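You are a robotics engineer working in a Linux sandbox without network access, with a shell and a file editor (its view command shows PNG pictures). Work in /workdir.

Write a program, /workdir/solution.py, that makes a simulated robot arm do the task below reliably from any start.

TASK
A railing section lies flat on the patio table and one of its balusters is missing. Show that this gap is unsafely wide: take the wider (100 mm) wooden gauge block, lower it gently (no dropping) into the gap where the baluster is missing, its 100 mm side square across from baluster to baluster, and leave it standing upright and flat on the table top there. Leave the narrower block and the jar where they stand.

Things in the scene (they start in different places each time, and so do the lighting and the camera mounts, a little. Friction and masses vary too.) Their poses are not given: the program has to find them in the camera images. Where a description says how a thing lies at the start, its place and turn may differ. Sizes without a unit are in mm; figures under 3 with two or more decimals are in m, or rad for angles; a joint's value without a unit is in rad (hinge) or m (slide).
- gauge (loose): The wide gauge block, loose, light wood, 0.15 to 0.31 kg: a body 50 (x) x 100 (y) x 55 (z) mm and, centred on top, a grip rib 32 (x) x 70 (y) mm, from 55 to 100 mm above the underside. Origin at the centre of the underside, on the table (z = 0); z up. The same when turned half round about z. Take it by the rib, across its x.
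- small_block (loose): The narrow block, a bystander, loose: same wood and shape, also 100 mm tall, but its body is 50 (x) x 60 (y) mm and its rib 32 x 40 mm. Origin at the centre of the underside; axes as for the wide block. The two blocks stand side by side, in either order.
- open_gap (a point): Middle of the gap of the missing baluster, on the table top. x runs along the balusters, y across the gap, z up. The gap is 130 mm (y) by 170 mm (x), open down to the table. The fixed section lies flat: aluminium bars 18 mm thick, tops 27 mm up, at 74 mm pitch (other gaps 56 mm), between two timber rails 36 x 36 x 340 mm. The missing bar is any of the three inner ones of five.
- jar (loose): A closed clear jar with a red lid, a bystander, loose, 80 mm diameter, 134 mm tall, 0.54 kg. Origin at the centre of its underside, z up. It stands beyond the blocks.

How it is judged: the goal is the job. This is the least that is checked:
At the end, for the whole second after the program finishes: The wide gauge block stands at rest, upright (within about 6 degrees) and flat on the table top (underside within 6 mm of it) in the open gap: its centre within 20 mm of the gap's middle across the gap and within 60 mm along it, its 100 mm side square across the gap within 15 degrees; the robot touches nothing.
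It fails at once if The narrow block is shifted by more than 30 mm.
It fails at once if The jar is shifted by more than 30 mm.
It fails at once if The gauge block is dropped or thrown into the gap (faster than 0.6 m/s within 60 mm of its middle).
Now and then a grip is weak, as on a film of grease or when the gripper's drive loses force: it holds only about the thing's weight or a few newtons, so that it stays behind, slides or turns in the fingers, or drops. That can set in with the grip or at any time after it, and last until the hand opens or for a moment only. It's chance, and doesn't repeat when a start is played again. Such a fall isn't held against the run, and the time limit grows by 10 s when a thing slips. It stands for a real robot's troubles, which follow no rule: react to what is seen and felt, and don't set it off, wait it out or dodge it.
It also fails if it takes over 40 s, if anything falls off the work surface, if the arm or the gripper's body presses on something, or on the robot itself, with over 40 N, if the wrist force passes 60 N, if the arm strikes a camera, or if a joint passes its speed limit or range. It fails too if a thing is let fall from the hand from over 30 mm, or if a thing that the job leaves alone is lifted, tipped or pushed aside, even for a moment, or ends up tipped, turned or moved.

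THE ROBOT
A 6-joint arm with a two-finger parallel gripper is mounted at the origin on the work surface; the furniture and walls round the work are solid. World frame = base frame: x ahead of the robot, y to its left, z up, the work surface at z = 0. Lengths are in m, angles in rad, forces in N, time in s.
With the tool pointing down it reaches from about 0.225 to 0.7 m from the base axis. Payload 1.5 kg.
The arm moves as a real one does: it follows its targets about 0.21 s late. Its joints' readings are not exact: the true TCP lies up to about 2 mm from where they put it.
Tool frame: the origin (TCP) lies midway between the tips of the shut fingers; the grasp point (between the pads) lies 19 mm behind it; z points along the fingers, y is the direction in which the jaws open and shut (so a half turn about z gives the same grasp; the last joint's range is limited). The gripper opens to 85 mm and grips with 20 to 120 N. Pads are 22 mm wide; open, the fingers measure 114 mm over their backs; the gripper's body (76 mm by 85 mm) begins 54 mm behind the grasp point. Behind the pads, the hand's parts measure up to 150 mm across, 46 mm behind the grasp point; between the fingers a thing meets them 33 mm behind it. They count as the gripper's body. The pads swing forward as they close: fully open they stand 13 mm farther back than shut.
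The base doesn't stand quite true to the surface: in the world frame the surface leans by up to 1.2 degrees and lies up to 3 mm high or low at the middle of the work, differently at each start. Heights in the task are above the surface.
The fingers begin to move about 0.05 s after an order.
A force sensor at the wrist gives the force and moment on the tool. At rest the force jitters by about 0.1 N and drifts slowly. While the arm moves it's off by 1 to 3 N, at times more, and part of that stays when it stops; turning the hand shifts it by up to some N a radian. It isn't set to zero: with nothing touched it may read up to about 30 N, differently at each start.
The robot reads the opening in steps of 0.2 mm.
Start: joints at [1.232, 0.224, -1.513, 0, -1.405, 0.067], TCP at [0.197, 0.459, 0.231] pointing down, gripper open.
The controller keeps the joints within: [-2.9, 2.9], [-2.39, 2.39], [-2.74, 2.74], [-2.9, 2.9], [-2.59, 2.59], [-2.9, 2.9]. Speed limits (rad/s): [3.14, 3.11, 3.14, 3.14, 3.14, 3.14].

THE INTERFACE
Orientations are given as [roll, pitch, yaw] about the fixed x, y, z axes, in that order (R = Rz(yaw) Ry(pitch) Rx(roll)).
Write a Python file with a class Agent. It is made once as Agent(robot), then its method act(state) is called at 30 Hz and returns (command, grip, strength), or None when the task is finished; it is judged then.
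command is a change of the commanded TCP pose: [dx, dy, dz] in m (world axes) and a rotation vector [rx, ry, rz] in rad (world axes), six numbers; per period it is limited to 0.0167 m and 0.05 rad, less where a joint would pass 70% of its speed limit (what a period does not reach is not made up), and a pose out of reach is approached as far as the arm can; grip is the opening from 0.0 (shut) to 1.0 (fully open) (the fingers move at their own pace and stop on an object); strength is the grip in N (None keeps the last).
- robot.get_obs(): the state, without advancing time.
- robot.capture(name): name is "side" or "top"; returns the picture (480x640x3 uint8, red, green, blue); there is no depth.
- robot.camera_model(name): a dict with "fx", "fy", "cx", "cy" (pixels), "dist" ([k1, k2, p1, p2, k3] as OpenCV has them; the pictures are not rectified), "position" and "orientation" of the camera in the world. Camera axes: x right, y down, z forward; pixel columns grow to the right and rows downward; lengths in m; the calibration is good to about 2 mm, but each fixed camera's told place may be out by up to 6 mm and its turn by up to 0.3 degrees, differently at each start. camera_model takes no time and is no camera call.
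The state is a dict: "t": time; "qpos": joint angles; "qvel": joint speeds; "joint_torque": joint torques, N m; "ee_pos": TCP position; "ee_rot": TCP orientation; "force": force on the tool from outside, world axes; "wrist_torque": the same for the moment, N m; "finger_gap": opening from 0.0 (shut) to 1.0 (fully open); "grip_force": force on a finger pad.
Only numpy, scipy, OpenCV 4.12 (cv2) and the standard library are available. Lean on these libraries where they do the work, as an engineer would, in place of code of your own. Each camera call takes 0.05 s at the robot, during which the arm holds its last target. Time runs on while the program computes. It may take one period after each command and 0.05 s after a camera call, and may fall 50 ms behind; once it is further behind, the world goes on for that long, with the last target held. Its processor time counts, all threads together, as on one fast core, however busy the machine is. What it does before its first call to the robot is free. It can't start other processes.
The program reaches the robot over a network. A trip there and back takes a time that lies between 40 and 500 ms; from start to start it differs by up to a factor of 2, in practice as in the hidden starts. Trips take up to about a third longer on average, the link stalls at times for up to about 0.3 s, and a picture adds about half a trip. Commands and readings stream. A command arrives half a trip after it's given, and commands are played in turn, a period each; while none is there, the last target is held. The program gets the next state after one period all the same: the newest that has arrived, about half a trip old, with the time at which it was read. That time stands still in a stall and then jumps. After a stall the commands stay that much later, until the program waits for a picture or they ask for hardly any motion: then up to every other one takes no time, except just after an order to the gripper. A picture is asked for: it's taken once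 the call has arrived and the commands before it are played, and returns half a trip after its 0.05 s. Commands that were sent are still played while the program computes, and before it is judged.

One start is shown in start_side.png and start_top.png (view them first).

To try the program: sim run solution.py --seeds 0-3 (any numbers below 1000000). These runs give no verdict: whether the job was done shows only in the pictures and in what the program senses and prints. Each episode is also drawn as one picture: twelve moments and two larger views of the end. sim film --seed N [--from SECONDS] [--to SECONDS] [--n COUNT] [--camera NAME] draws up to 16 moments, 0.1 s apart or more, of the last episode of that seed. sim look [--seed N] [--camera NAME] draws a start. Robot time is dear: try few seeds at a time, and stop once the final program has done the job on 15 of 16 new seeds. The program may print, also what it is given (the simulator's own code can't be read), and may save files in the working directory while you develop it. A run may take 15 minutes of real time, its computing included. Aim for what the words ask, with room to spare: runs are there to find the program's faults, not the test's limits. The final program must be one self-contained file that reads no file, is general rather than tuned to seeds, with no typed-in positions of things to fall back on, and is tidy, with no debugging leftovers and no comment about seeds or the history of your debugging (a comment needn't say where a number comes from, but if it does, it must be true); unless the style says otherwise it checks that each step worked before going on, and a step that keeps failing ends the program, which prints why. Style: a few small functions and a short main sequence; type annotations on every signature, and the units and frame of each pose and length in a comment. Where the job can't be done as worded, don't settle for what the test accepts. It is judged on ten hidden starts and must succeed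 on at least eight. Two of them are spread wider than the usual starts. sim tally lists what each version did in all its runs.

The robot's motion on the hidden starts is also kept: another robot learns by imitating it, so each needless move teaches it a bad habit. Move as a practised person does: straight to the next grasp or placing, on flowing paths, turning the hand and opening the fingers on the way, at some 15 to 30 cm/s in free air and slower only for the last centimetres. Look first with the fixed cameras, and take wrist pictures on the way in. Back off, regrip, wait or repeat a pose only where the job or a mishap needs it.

View /workdir/start_side.png

View /workdir/start_top.png

```bash
cd /workdir; ls -la; sim --help; sim run --help; sim look --help; sim film --help; python3 -c "import cv2,scipy,numpy;print(cv2.__version__,scipy.__version__,numpy.__version__)"; nproc
```

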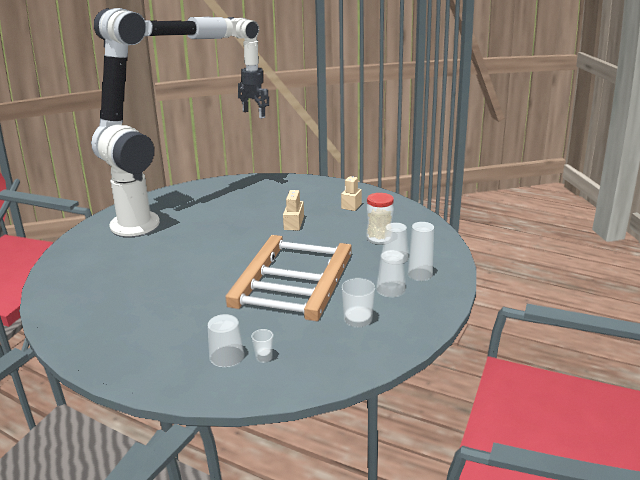

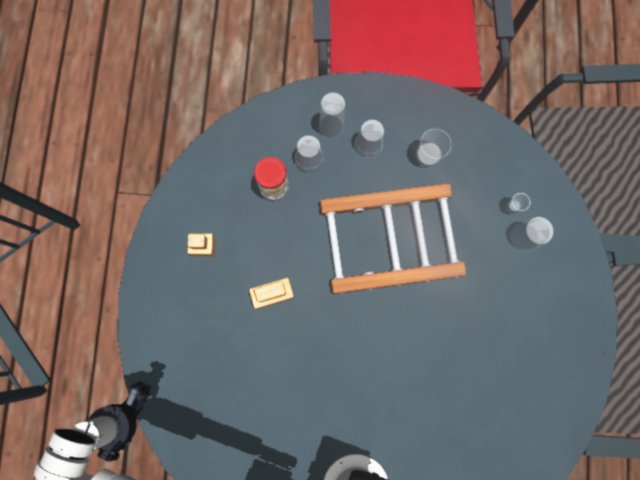

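```text
total 776
drwxr-xr-x  3 agent agent   4096 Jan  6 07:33 .
drwxr-xr-x 23 root  root    4096 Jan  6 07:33 ..
drwxr-xr-x  2 agent agent   4096 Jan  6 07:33 pics
-rw-r--r--  1 agent agent 444572 Jan  1  1970 start_side.png
-rw-r--r--  1 agent agent 334492 Jan  1  1970 start_top.png
usage: sim [-h] {run,look,film,tally} ...

positional arguments:
  {run,look,film,tally}

options:
  -h, --help            show this help message and exit
usage: sim run [-h] [--seeds SEEDS] [--film] program

positional arguments:
  program

options:
  -h, --help     show this help message and exit
  --seeds SEEDS
  --film
usage: sim look [-h] [--seed SEED] [--camera CAMERA]

options:
  -h, --help       show this help message and exit
  --seed SEED
  --camera CAMERA
usage: sim film [-h] [--seed SEED] [--from START] [--to STOP] [--n N]
                [--camera CAMERA]

options:
  -h, --help       show this help message and exit
  --seed SEED
  --from START
  --to STOP
  --n N
  --camera CAMERA
4.12.0 1.16.1 2.3.5
4
```

```bash
cd /workdir; for s in 0 1 2 3 4 5; do sim look --seed $s; done; ls -la pics; sim tally
```

```text
picture: /workdir/pics/look_1.png
picture: /workdir/pics/look_2.png
picture: /workdir/pics/look_3.png
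picture: /workdir/pics/look_4.png
picture: /workdir/pics/look_5.png
picture: /workdir/pics/look_6.png
total 2656
drwxr-xr-x 2 agent agent   4096 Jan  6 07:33 .
drwxr-xr-x 3 agent agent   4096 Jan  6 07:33 ..
-rw-r--r-- 1 agent agent 445166 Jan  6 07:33 look_1.png
-rw-r--r-- 1 agent agent 447225 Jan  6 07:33 look_2.png
-rw-r--r-- 1 agent agent 447269 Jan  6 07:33 look_3.png
-rw-r--r-- 1 agent agent 451228 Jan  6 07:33 look_4.png
-rw-r--r-- 1 agent agent 449782 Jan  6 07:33 look_5.png
-rw-r--r-- 1 agent agent 455616 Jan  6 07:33 look_6.png
no runs yet
```

```bash
cd /workdir; for s in 0 1 2 3 4 5 6 7 8 9 10 11; do sim look --seed $s --camera top; done; for s in 6 7 8 9 10 11; do sim look --seed $s --camera side; done; python3 -c "
import cv2,numpy as np
def sheet(ids,n,c=3):
    im=[cv2.imread(f'pics/look_{i}.png') for i in ids];print(im[0].shape)
    cv2.imwrite(n,np.vstack([np.hstack(im[i:i+c]) for i in range(0,len(im),c)]))
sheet(range(1,7),'s.png');sheet(range(7,19),'t.png')
"
```

View /workdir/s.png

View /workdir/t.png

```text
picture: /workdir/pics/look_7.png
picture: /workdir/pics/look_8.png
picture: /workdir/pics/look_9.png
picture: /workdir/pics/look_10.png
picture: /workdir/pics/look_11.png
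picture: /workdir/pics/look_12.png
picture: /workdir/pics/look_13.png
picture: /workdir/pics/look_14.png
picture: /workdir/pics/look_15.png
picture: /workdir/pics/look_16.png
picture: /workdir/pics/look_17.png
picture: /workdir/pics/look_18.png
picture: /workdir/pics/look_19.png
picture: /workdir/pics/look_20.png
picture: /workdir/pics/look_21.png
picture: /workdir/pics/look_22.png
picture: /workdir/pics/look_23.png
picture: /workdir/pics/look_24.png
(480, 640, 3)
(480, 640, 3)
```

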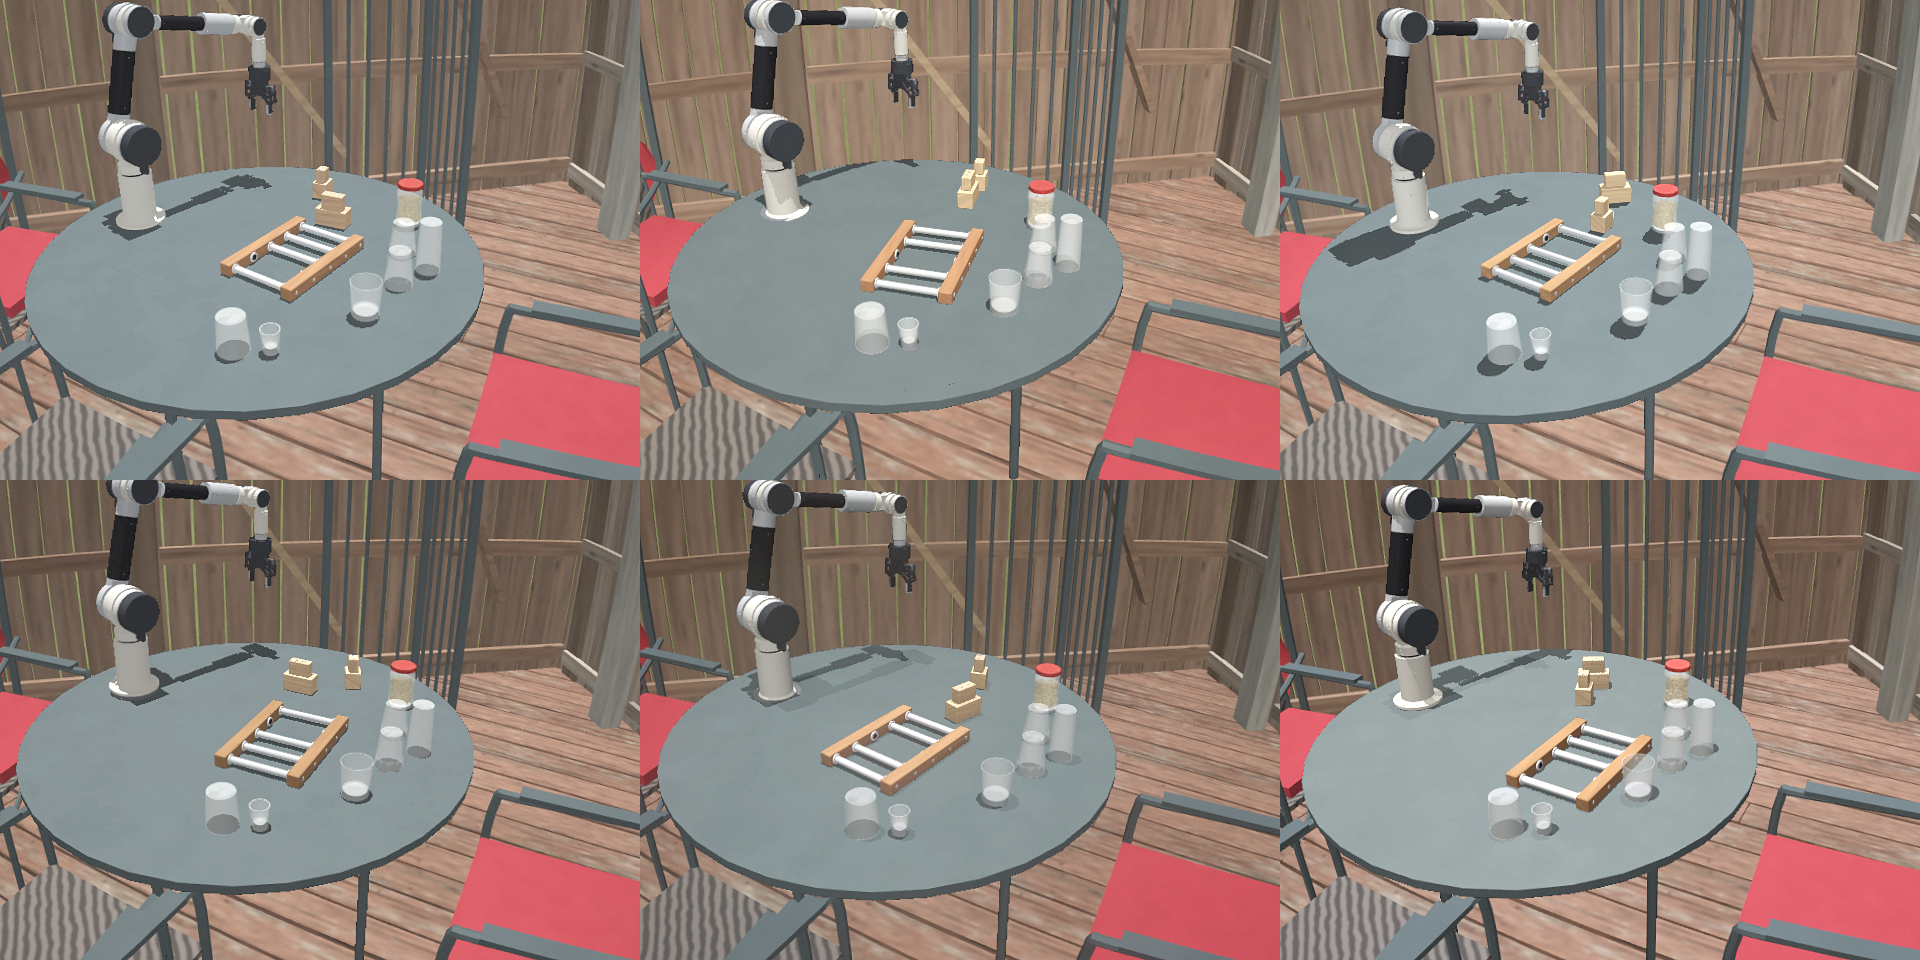

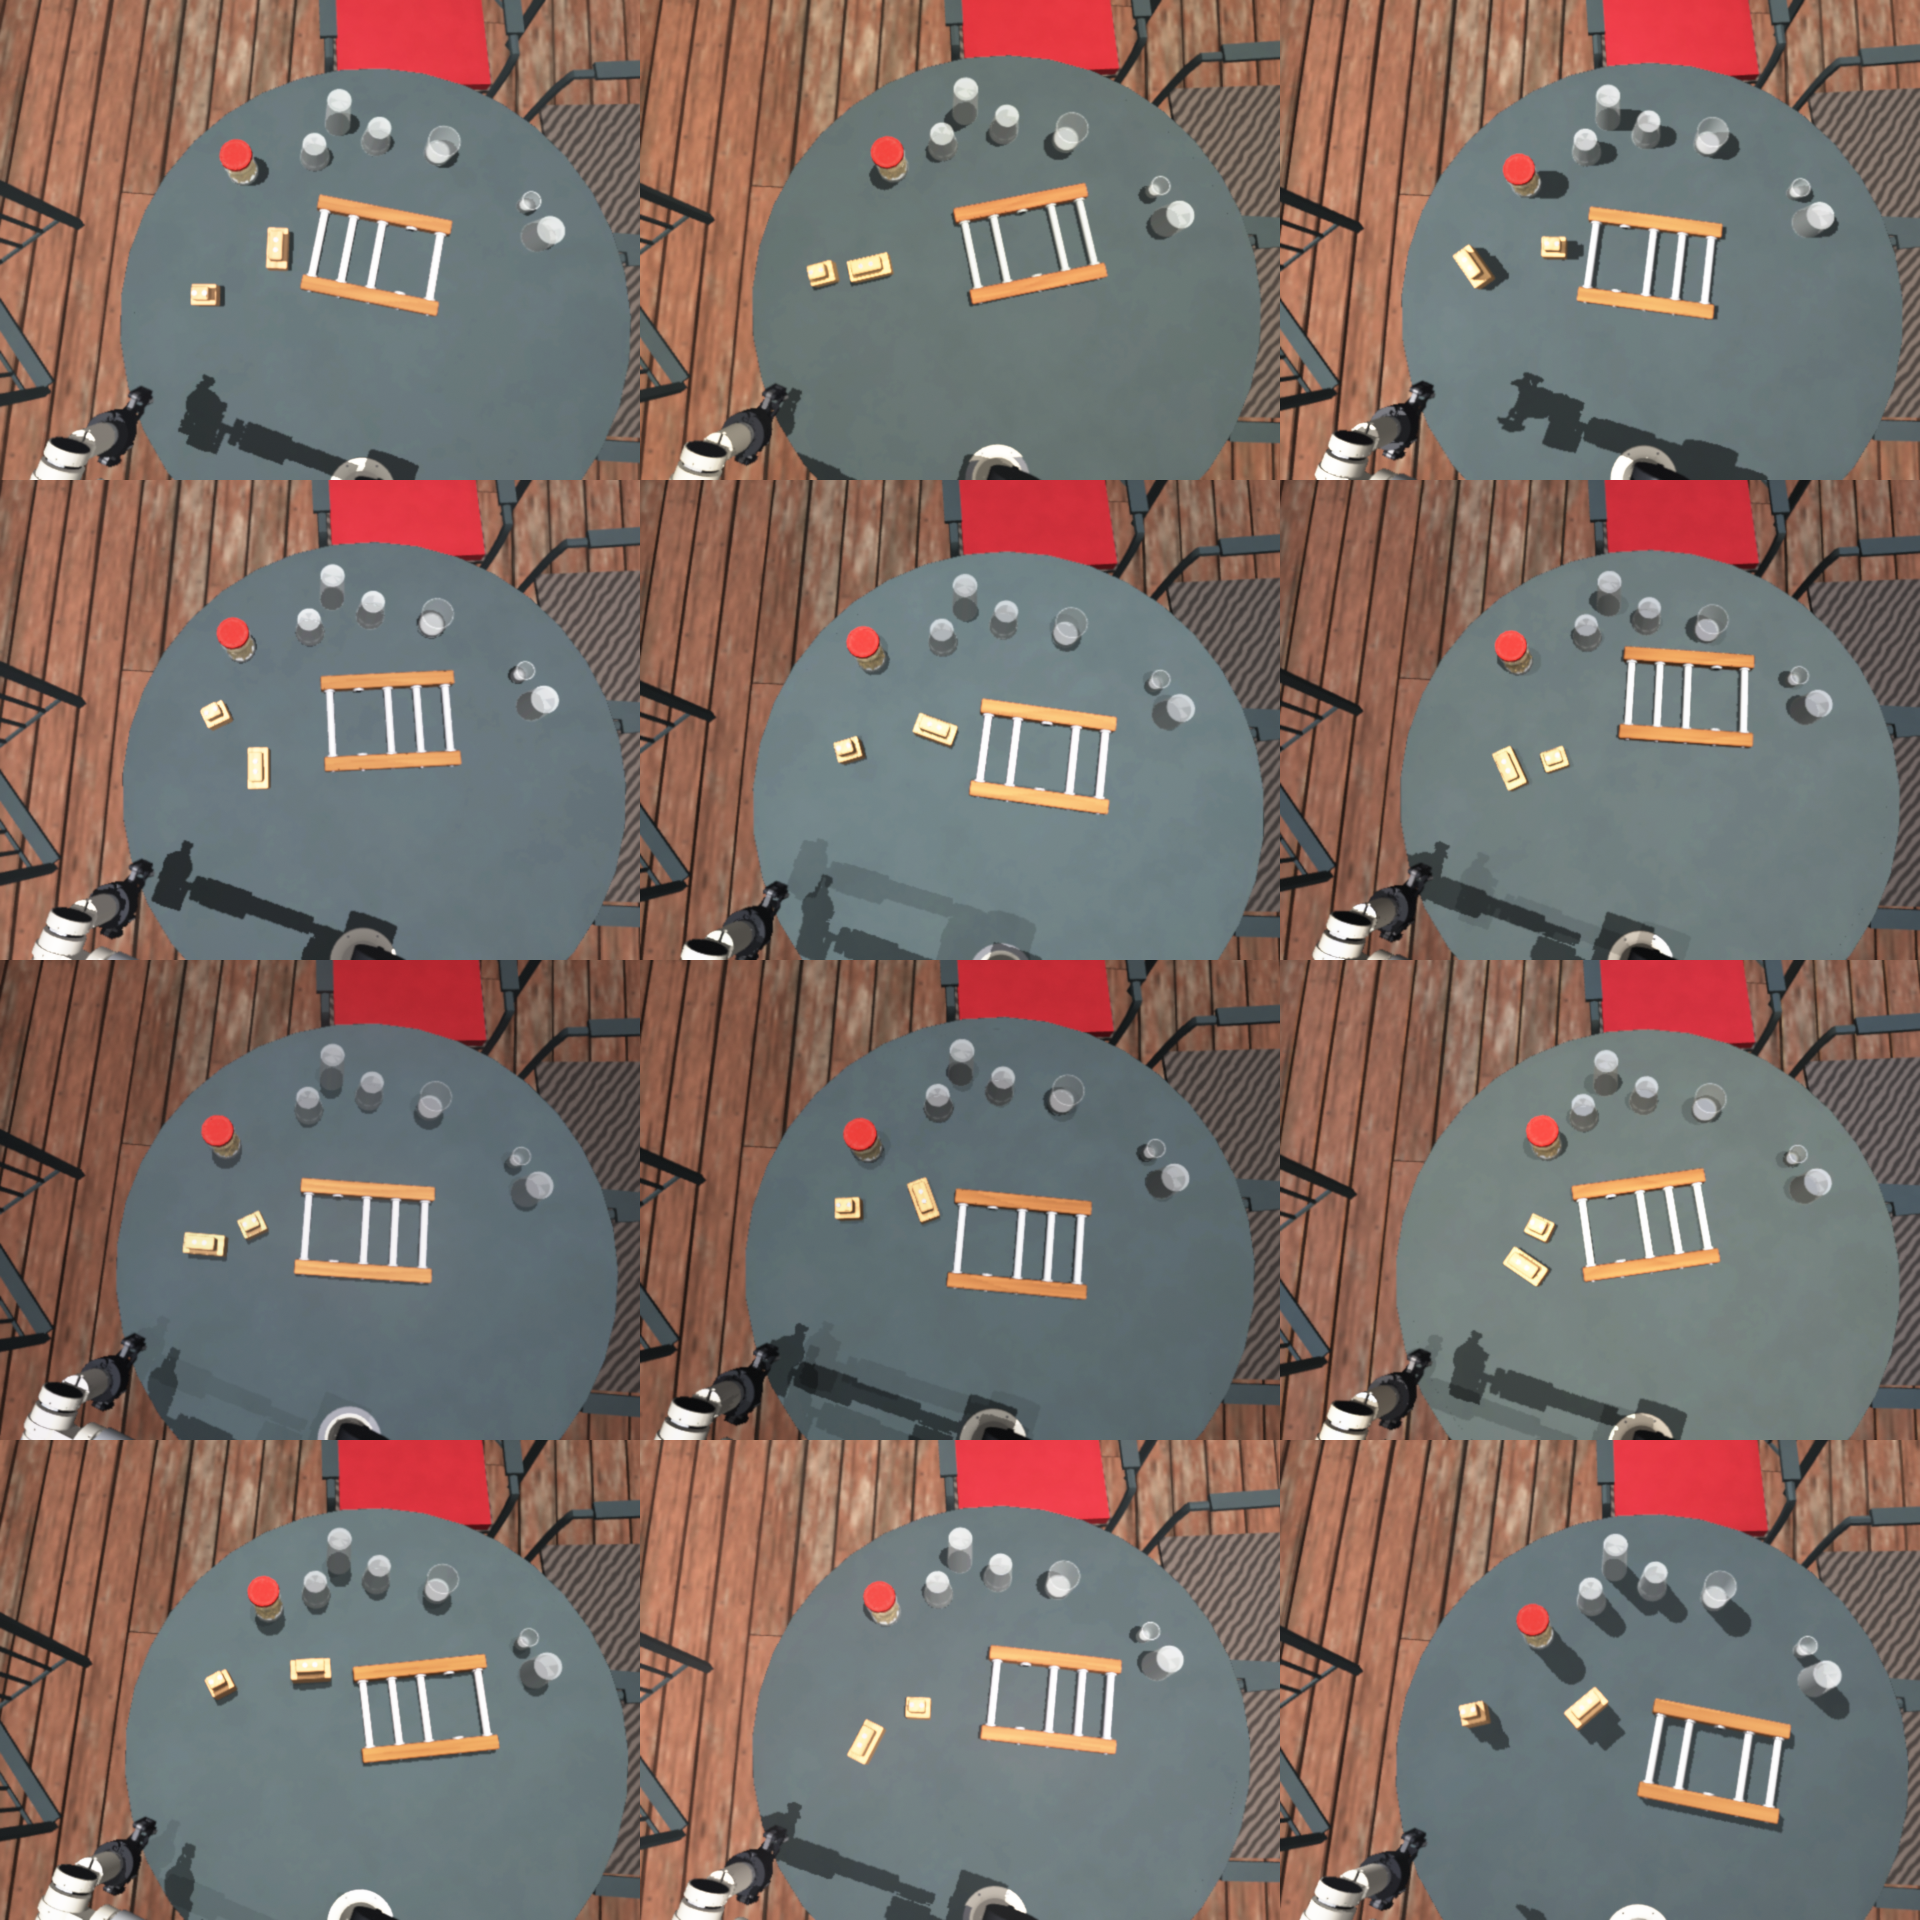

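```bash
cd /workdir; mkdir -p data; cat > probe.py <<'E'
import numpy as np, pickle, time, glob
class Agent:
    def __init__(s, robot):
        s.r=robot; s.n=0
    def act(s, st):
        s.n+=1
        if s.n==1:
            print(st)
            d={}
            for c in ('top','side'):
                d[c]=s.r.capture(c); d[c+'_m']=s.r.camera_model(c); print(c,d[c+'_m'], s.r.get_obs()['t'])
            pickle.dump(d,open('data/p%d.pkl'%len(glob.glob('data/p*.pkl')),'wb'))
        if s.n>2: return None
        print(st['t'])
        return np.zeros(6),1.0,None
E
sim run probe.py --seeds 0-5; ls data
```

```text
seed 0: ran (1.7 s)
  peaks (forces smoothed over 0.04 s; joint_speed as a share of its limit): {'wrist_N': 0.02, 'joint_speed': 0.0}
  printed:
    {'t': 0.0, 'qpos': array([ 1.23159016e+00,  2.24361491e-01, -1.51384756e+00,  1.18877669e-04,
           -1.40459360e+00,  6.65688239e-02]), 'qvel': array([ 0.00080027, -0.00030531, -0.00150416, -0.00061611, -0.00079551,
           -0.00018624]), 'joint_torque': array([-3.99801756e-02, -2.55919245e+01,  1.26252128e+01, -5.93424006e-01,
           -3.60621319e-02,  3.50214139e-03]), 'ee_pos': array([0.19728272, 0.45915178, 0.23072485]), 'ee_rot': array([-3.14155619e+00,  1.21511376e-03,  1.16500162e+00]), 'force': array([  3.23768927,   6.07447193, -10.16527571]), 'wrist_torque': array([ 0.14789479, -0.18904291, -0.06530341]), 'grip_force': 0.0, 'finger_gap': 1.0008196721311475}
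    top {'fx': 531.446764399711, 'fy': 531.446764399711, 'cx': 321.34969586220205, 'cy': 244.19698889256102, 'dist': array([-0.04274376,  0.        ,  0.        ,  0.        ,  0.        ]), 'position': array([0.37422226, 0.08691066, 1.33543546]), 'orientation': array([-2.97377997,  0.00883981, -1.56819287])} 0.1167
    side {'fx': 654.096162743642, 'fy': 654.096162743642, 'cx': 312.4560650505815, 'cy': 230.4477522467395, 'dist': array([-0.21812017,  0.        ,  0.        ,  0.        ,  0.        ]), 'position': array([ 1.29153982, -1.4325559 ,  0.89550159]), 'orientation': array([-2.04160716,  0.01481647,  0.4385505 ])} 0.2417
    0.0
    0.2667
seed 1: ran (1.62 s)
  peaks (forces smoothed over 0.04 s; joint_speed as a share of its limit): {'wrist_N': 0.02, 'joint_speed': 0.0}
  printed:
    {'t': 0.0, 'qpos': array([ 1.23161886e+00,  2.24365451e-01, -1.51387211e+00,  1.09287220e-04,
           -1.40459629e+00,  6.66071961e-02]), 'qvel': array([-0.00023202,  0.00020452, -0.00159586, -0.00056562,  0.00118468,
            0.00132806]), 'joint_torque': array([-3.00537212e-01, -2.51487230e+01,  1.26994087e+01, -6.15838531e-01,
            7.35628863e-03,  8.04560718e-03]), 'ee_pos': array([0.1972689 , 0.45914686, 0.23071302]), 'ee_rot': array([-3.14156775e+00,  1.24562451e-03,  1.16499353e+00]), 'force': array([ 0.86359941, -5.89675488, -2.62410796]), 'wrist_torque': array([-0.05937741,  0.02671267, -0.07140988]), 'grip_force': 0.0, 'finger_gap': 1.0008196721311475}
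    top {'fx': 531.446764399711, 'fy': 531.446764399711, 'cx': 321.34969586220205, 'cy': 244.19698889256102, 'dist': array([-0.04274376,  0.        ,  0.        ,  0.        ,  0.        ]), 'position': array([0.39555562, 0.0925412 , 1.33123597]), 'orientation': array([-3.01446286, -0.00539999, -1.58984333])} 0.0833
    side {'fx': 654.096162743642, 'fy': 654.096162743642, 'cx': 312.4560650505815, 'cy': 230.4477522467395, 'dist': array([-0.21812017,  0.        ,  0.        ,  0.        ,  0.        ]), 'position': array([ 1.32418651, -1.4164813 ,  0.92245621]), 'orientation': array([-2.06797875,  0.02622795,  0.45329329])} 0.2083
    0.0
    0.2417
seed 2: ran (1.74 s)
  peaks (forces smoothed over 0.04 s; joint_speed as a share of its limit): {'wrist_N': 0.02, 'joint_speed': 0.0}
  printed:
    {'t': 0.0, 'qpos': array([ 1.23162114e+00,  2.24377465e-01, -1.51385749e+00,  1.16429541e-04,
           -1.40460405e+00,  6.66189597e-02]), 'qvel': array([-0.00037249, -0.00085783,  0.00050731,  0.00050618,  0.0005253 ,
           -0.00099199]), 'joint_torque': array([ 2.04472254e-02, -1.86071210e+01,  1.26081385e+01, -5.87833671e-01,
           -4.30134464e-02, -6.26748027e-03]), 'ee_pos': array([0.19726671, 0.45915061, 0.23071284]), 'ee_rot': array([-3.14156108e+00,  1.25123544e-03,  1.16498287e+00]), 'force': array([-0.24340011, -2.16005776, -8.7517167 ]), 'wrist_torque': array([ 0.08085021,  0.11698134, -0.03035612]), 'grip_force': 0.0, 'finger_gap': 1.0008196721311475}
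    top {'fx': 531.446764399711, 'fy': 531.446764399711, 'cx': 321.34969586220205, 'cy': 244.19698889256102, 'dist': array([-0.04274376,  0.        ,  0.        ,  0.        ,  0.        ]), 'position': array([0.35503575, 0.06474138, 1.355435  ]), 'orientation': array([-2.97488356,  0.02151323, -1.59985   ])} 0.2167
    side {'fx': 654.096162743642, 'fy': 654.096162743642, 'cx': 312.4560650505815, 'cy': 230.4477522467395, 'dist': array([-0.21812017,  0.        ,  0.        ,  0.        ,  0.        ]), 'position': array([ 1.3106555 , -1.43530003,  0.90915176]), 'orientation': array([-2.04099284,  0.0041502 ,  0.43662797])} 0.3333
    0.0
    0.3667
seed 3: ran (1.62 s)
  peaks (forces smoothed over 0.04 s; joint_speed as a share of its limit): {'wrist_N': 0.02, 'joint_speed': 0.0}
  printed:
    {'t': 0.0, 'qpos': array([ 1.23158970e+00,  2.24373403e-01, -1.51387239e+00,  1.07528362e-04,
           -1.40456961e+00,  6.65994705e-02]), 'qvel': array([-6.46949403e-04,  6.80140885e-04,  9.25031935e-05,  5.85767319e-04,
           -1.07125591e-03, -2.08553107e-04]), 'joint_torque': array([ 3.41534333e-01, -1.85740155e+01,  1.68913114e+01, -5.42546015e-01,
           -3.45513232e-02, -1.22298349e-03]), 'ee_pos': array([0.19728542, 0.45914837, 0.23070901]), 'ee_rot': array([-3.14156824e+00,  1.22710155e-03,  1.16497239e+00]), 'force': array([2.89934577, 0.06401132, 0.41856117]), 'wrist_torque': array([-0.00052823, -0.03853532, -0.01596366]), 'grip_force': 0.0, 'finger_gap': 1.0008196721311475}
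    top {'fx': 531.446764399711, 'fy': 531.446764399711, 'cx': 321.34969586220205, 'cy': 244.19698889256102, 'dist': array([-0.04274376,  0.        ,  0.        ,  0.        ,  0.        ]), 'position': array([0.34828565, 0.07536966, 1.34507722]), 'orientation': array([-2.97102642,  0.01055829, -1.58302368])} 0.0917
    side {'fx': 654.096162743642, 'fy': 654.096162743642, 'cx': 312.4560650505815, 'cy': 230.4477522467395, 'dist': array([-0.21812017,  0.        ,  0.        ,  0.        ,  0.        ]), 'position': array([ 1.27246034, -1.43034004,  0.92768626]), 'orientation': array([-2.07127741, -0.04293686,  0.44383207])} 0.2
    0.0
    0.2417
seed 4: ran (1.62 s)
  peaks (forces smoothed over 0.04 s; joint_speed as a share of its limit): {'wrist_N': 0.01, 'joint_speed': 0.0}
  printed:
    {'t': 0.0, 'qpos': array([ 1.23161718e+00,  2.24365654e-01, -1.51386710e+00,  1.29948343e-04,
           -1.40459314e+00,  6.65984399e-02]), 'qvel': array([-2.05608562e-04,  4.19629190e-04, -1.19226191e-03, -7.66118463e-04,
            2.62660991e-04,  5.82071269e-05]), 'joint_torque': array([-2.07799151e-01, -1.81863431e+01,  1.26964963e+01, -6.03320293e-01,
           -7.85286016e-03, -4.70253806e-03]), 'ee_pos': array([0.19726465, 0.45915118, 0.23071409]), 'ee_rot': array([-3.14154688e+00,  1.23902612e-03,  1.16499719e+00]), 'force': array([-7.30163334, -0.67952897, -2.16906757]), 'wrist_torque': array([ 0.00488937,  0.22572115, -0.07867242]), 'grip_force': 0.0, 'finger_gap': 1.0008196721311475}
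    top {'fx': 531.446764399711, 'fy': 531.446764399711, 'cx': 321.34969586220205, 'cy': 244.19698889256102, 'dist': array([-0.04274376,  0.        ,  0.        ,  0.        ,  0.        ]), 'position': array([0.39131663, 0.09397396, 1.32998175]), 'orientation': array([-2.98307751, -0.00755767, -1.60331772])} 0.1083
    side {'fx': 654.096162743642, 'fy': 654.096162743642, 'cx': 312.4560650505815, 'cy': 230.4477522467395, 'dist': array([-0.21812017,  0.        ,  0.        ,  0.        ,  0.        ]), 'position': array([ 1.30881297, -1.41293139,  0.93346914]), 'orientation': array([-2.06077728, -0.00870075,  0.45823885])} 0.2083
    0.0
    0.25
seed 5: ran (1.87 s)
  peaks (forces smoothed over 0.04 s; joint_speed as a share of its limit): {'wrist_N': 0.02, 'joint_speed': 0.0}
  printed:
    {'t': 0.0, 'qpos': array([ 1.23161262e+00,  2.24363186e-01, -1.51386491e+00,  9.44226617e-05,
           -1.40458180e+00,  6.65806163e-02]), 'qvel': array([ 0.00046096,  0.00164866, -0.00068625, -0.00157823, -0.00017779,
           -0.00016491]), 'joint_torque': array([-5.96900420e-02, -1.86651998e+01,  1.25892525e+01, -5.89585895e-01,
           -5.66624528e-02,  4.00017636e-03]), 'ee_pos': array([0.19727848, 0.45915109, 0.23071784]), 'ee_rot': array([-3.14158074e+00,  1.22073554e-03,  1.16501633e+00]), 'force': array([ 1.32831818, -7.12233693, -1.41495146]), 'wrist_torque': array([-0.42920125, -0.14006097,  0.29639914]), 'grip_force': 0.0, 'finger_gap': 1.0008196721311475}
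    top {'fx': 531.446764399711, 'fy': 531.446764399711, 'cx': 321.34969586220205, 'cy': 244.19698889256102, 'dist': array([-0.04274376,  0.        ,  0.        ,  0.        ,  0.        ]), 'position': array([0.350651  , 0.06620263, 1.35381852]), 'orientation': array([-2.96674983,  0.01631908, -1.59046542])} 0.1
    side {'fx': 654.096162743642, 'fy': 654.096162743642, 'cx': 312.4560650505815, 'cy': 230.4477522467395, 'dist': array([-0.21812017,  0.        ,  0.        ,  0.        ,  0.        ]), 'position': array([ 1.32009819, -1.44325243,  0.89170846]), 'orientation': array([-2.03433518,  0.01002702,  0.44665706])} 0.4583
    0.0
    0.4917
seed 0 drawn, picture: /workdir/pics/film_6_0.png
seed 1 drawn, picture: /workdir/pics/film_6_1.png
seed 2 drawn, picture: /workdir/pics/film_6_2.png
seed 3 drawn, picture: /workdir/pics/film_6_3.png
seed 4 drawn, picture: /workdir/pics/film_6_4.png
seed 5 drawn, picture: /workdir/pics/film_6_5.png
6 run
p0.pkl
p1.pkl
p2.pkl
p3.pkl
p4.pkl
p5.pkl
```

```bash
cd /workdir; python3 -c "
import cv2,numpy as np,pickle
rows=[]
for i in (0,1,5):
    d=pickle.load(open(f'data/p{i}.pkl','rb'))
    a=cv2.resize(d['top'][150:330,150:480,::-1],None,fx=3,fy=3,interpolation=cv2.INTER_CUBIC)
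    b=cv2.resize(d['side'][140:320,170:450,::-1],None,fx=3,fy=3,interpolation=cv2.INTER_CUBIC)
    rows.append(np.hstack([a,b]))
cv2.imwrite('s.png',np.vstack(rows))
"
```

View /workdir/s.png

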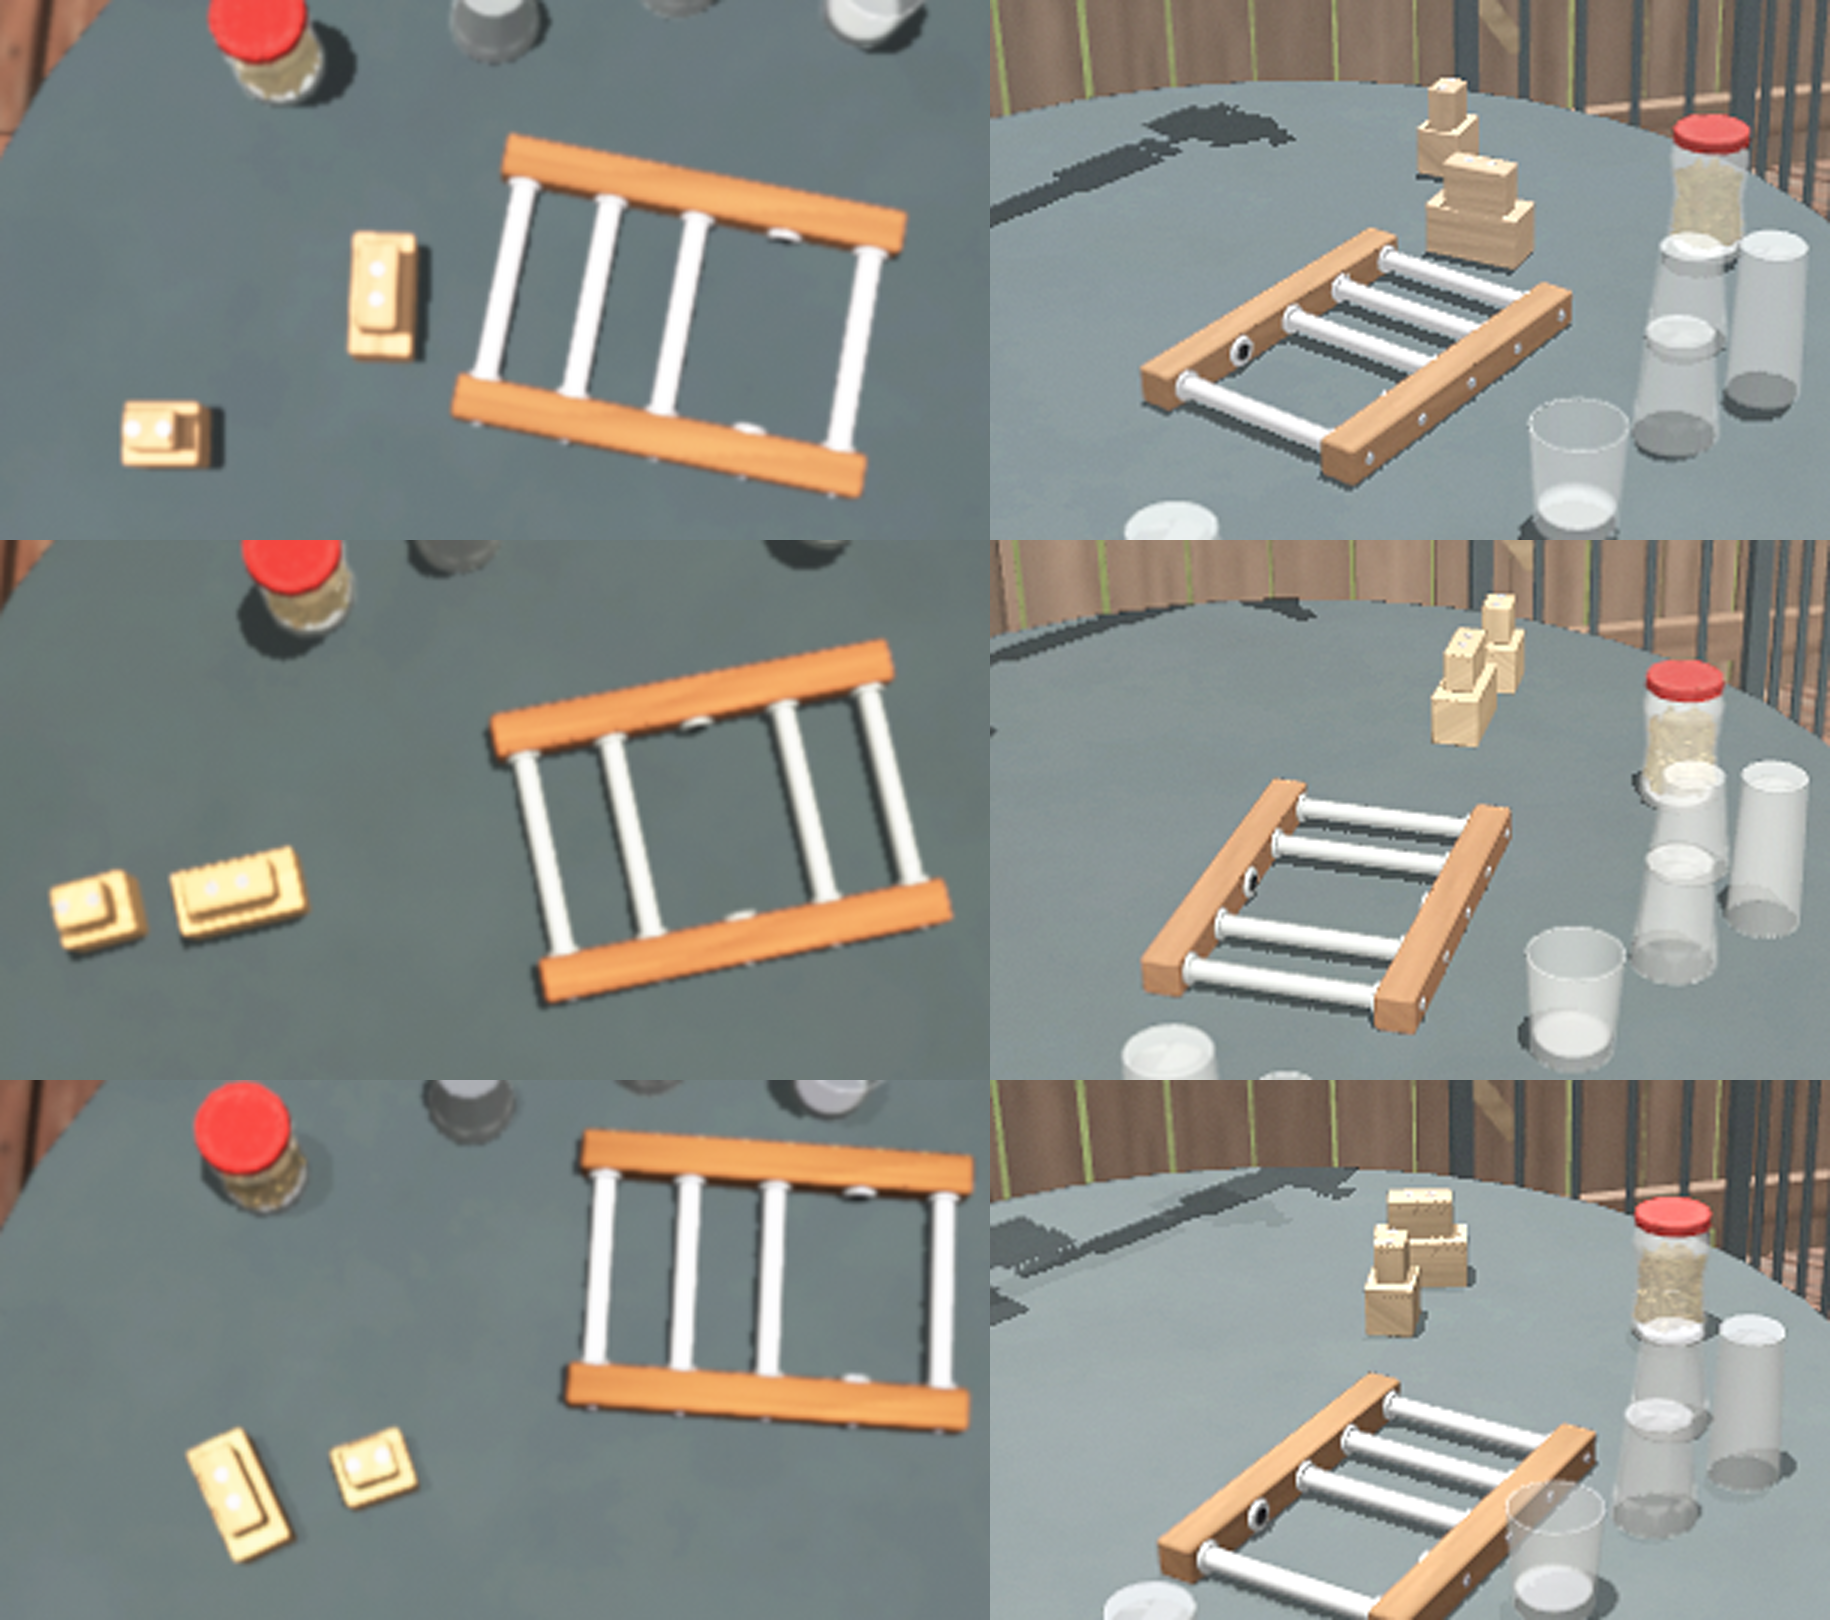

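```bash
cd /workdir; cat > col.py <<'E'
import cv2,numpy as np
def vis(im):
    h=cv2.cvtColor(im.astype(np.float32)/255,cv2.COLOR_BGR2HSV)
    warm=(h[...,1]>.18)&(h[...,0]<70)
    o=cv2.applyColorMap(np.clip((h[...,0]-15)*255/35,0,255).astype(np.uint8),cv2.COLORMAP_TURBO)
    o[~warm]=0
    return o,h
rows=[]
for t,s in ((7,1),(8,2),(12,6),(13,19),(14,20),(18,24)):
    a=cv2.imread(f'pics/look_{t}.png')[130:390,150:520]; b=cv2.imread(f'pics/look_{s}.png')[130:390,170:450]
    va,ha=vis(a); vb,hb=vis(b)
    rows.append(np.hstack([a,va,b,vb]))
    for h in(ha,hb):
        m=(h[...,1]>.2)&(h[...,2]>.6)
        print(np.histogram(h[...,0][m],np.arange(18,56,2))[0])
cv2.imwrite('s.png',cv2.resize(np.vstack(rows),None,fx=1.4,fy=1.4,interpolation=cv2.INTER_NEAREST))
E
python3 col.py
```

View /workdir/s.png

```text
[ 860  225  364  507  857 2109  658  124   48   46   87  140  231  193
  124   20    0    0]
[ 160  555  306  137  298 1823  895  171   58   18    8    3    0    2
    0    1    1    1]
[ 245  225  581  415 1676 1282  128  266   89   85   89   63   68   86
  104  131  302  140]
[  90  680  744 2312 4036  827   28  164  610  205   36   25   23   13
   53   26    6    8]
[   5   36  155  486  728 1532  692   80  100   74   62   64   41   86
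  148  163  154  135]
[772 480 198 134 134 975 882 498 324  43 125  95  45   3   3   0   0   0]
[  19   58  148  352  418 1906 1034  250   78   45   57   40   40   51
  136  200  145   89]
[ 852  252  129  121   70  359 1495  592   58    3    7    7    6    2
    3    1    0    1]
[  24   53  212 1720 1864   48  148  134  154  107  112  111  159  167
   74   53   23    0]
[ 223  728  330   94  121  497 1096  688  439   36    6    6    8    4
    0    1    2    2]
[ 631  108  243  459 1099 2448  522   46   42   45   44   30   63   83
  116  122   36    0]
[ 311  498  799 3167 3714 2182  714  823  176   37   30   10   12   13
   10   17   12    6]
```

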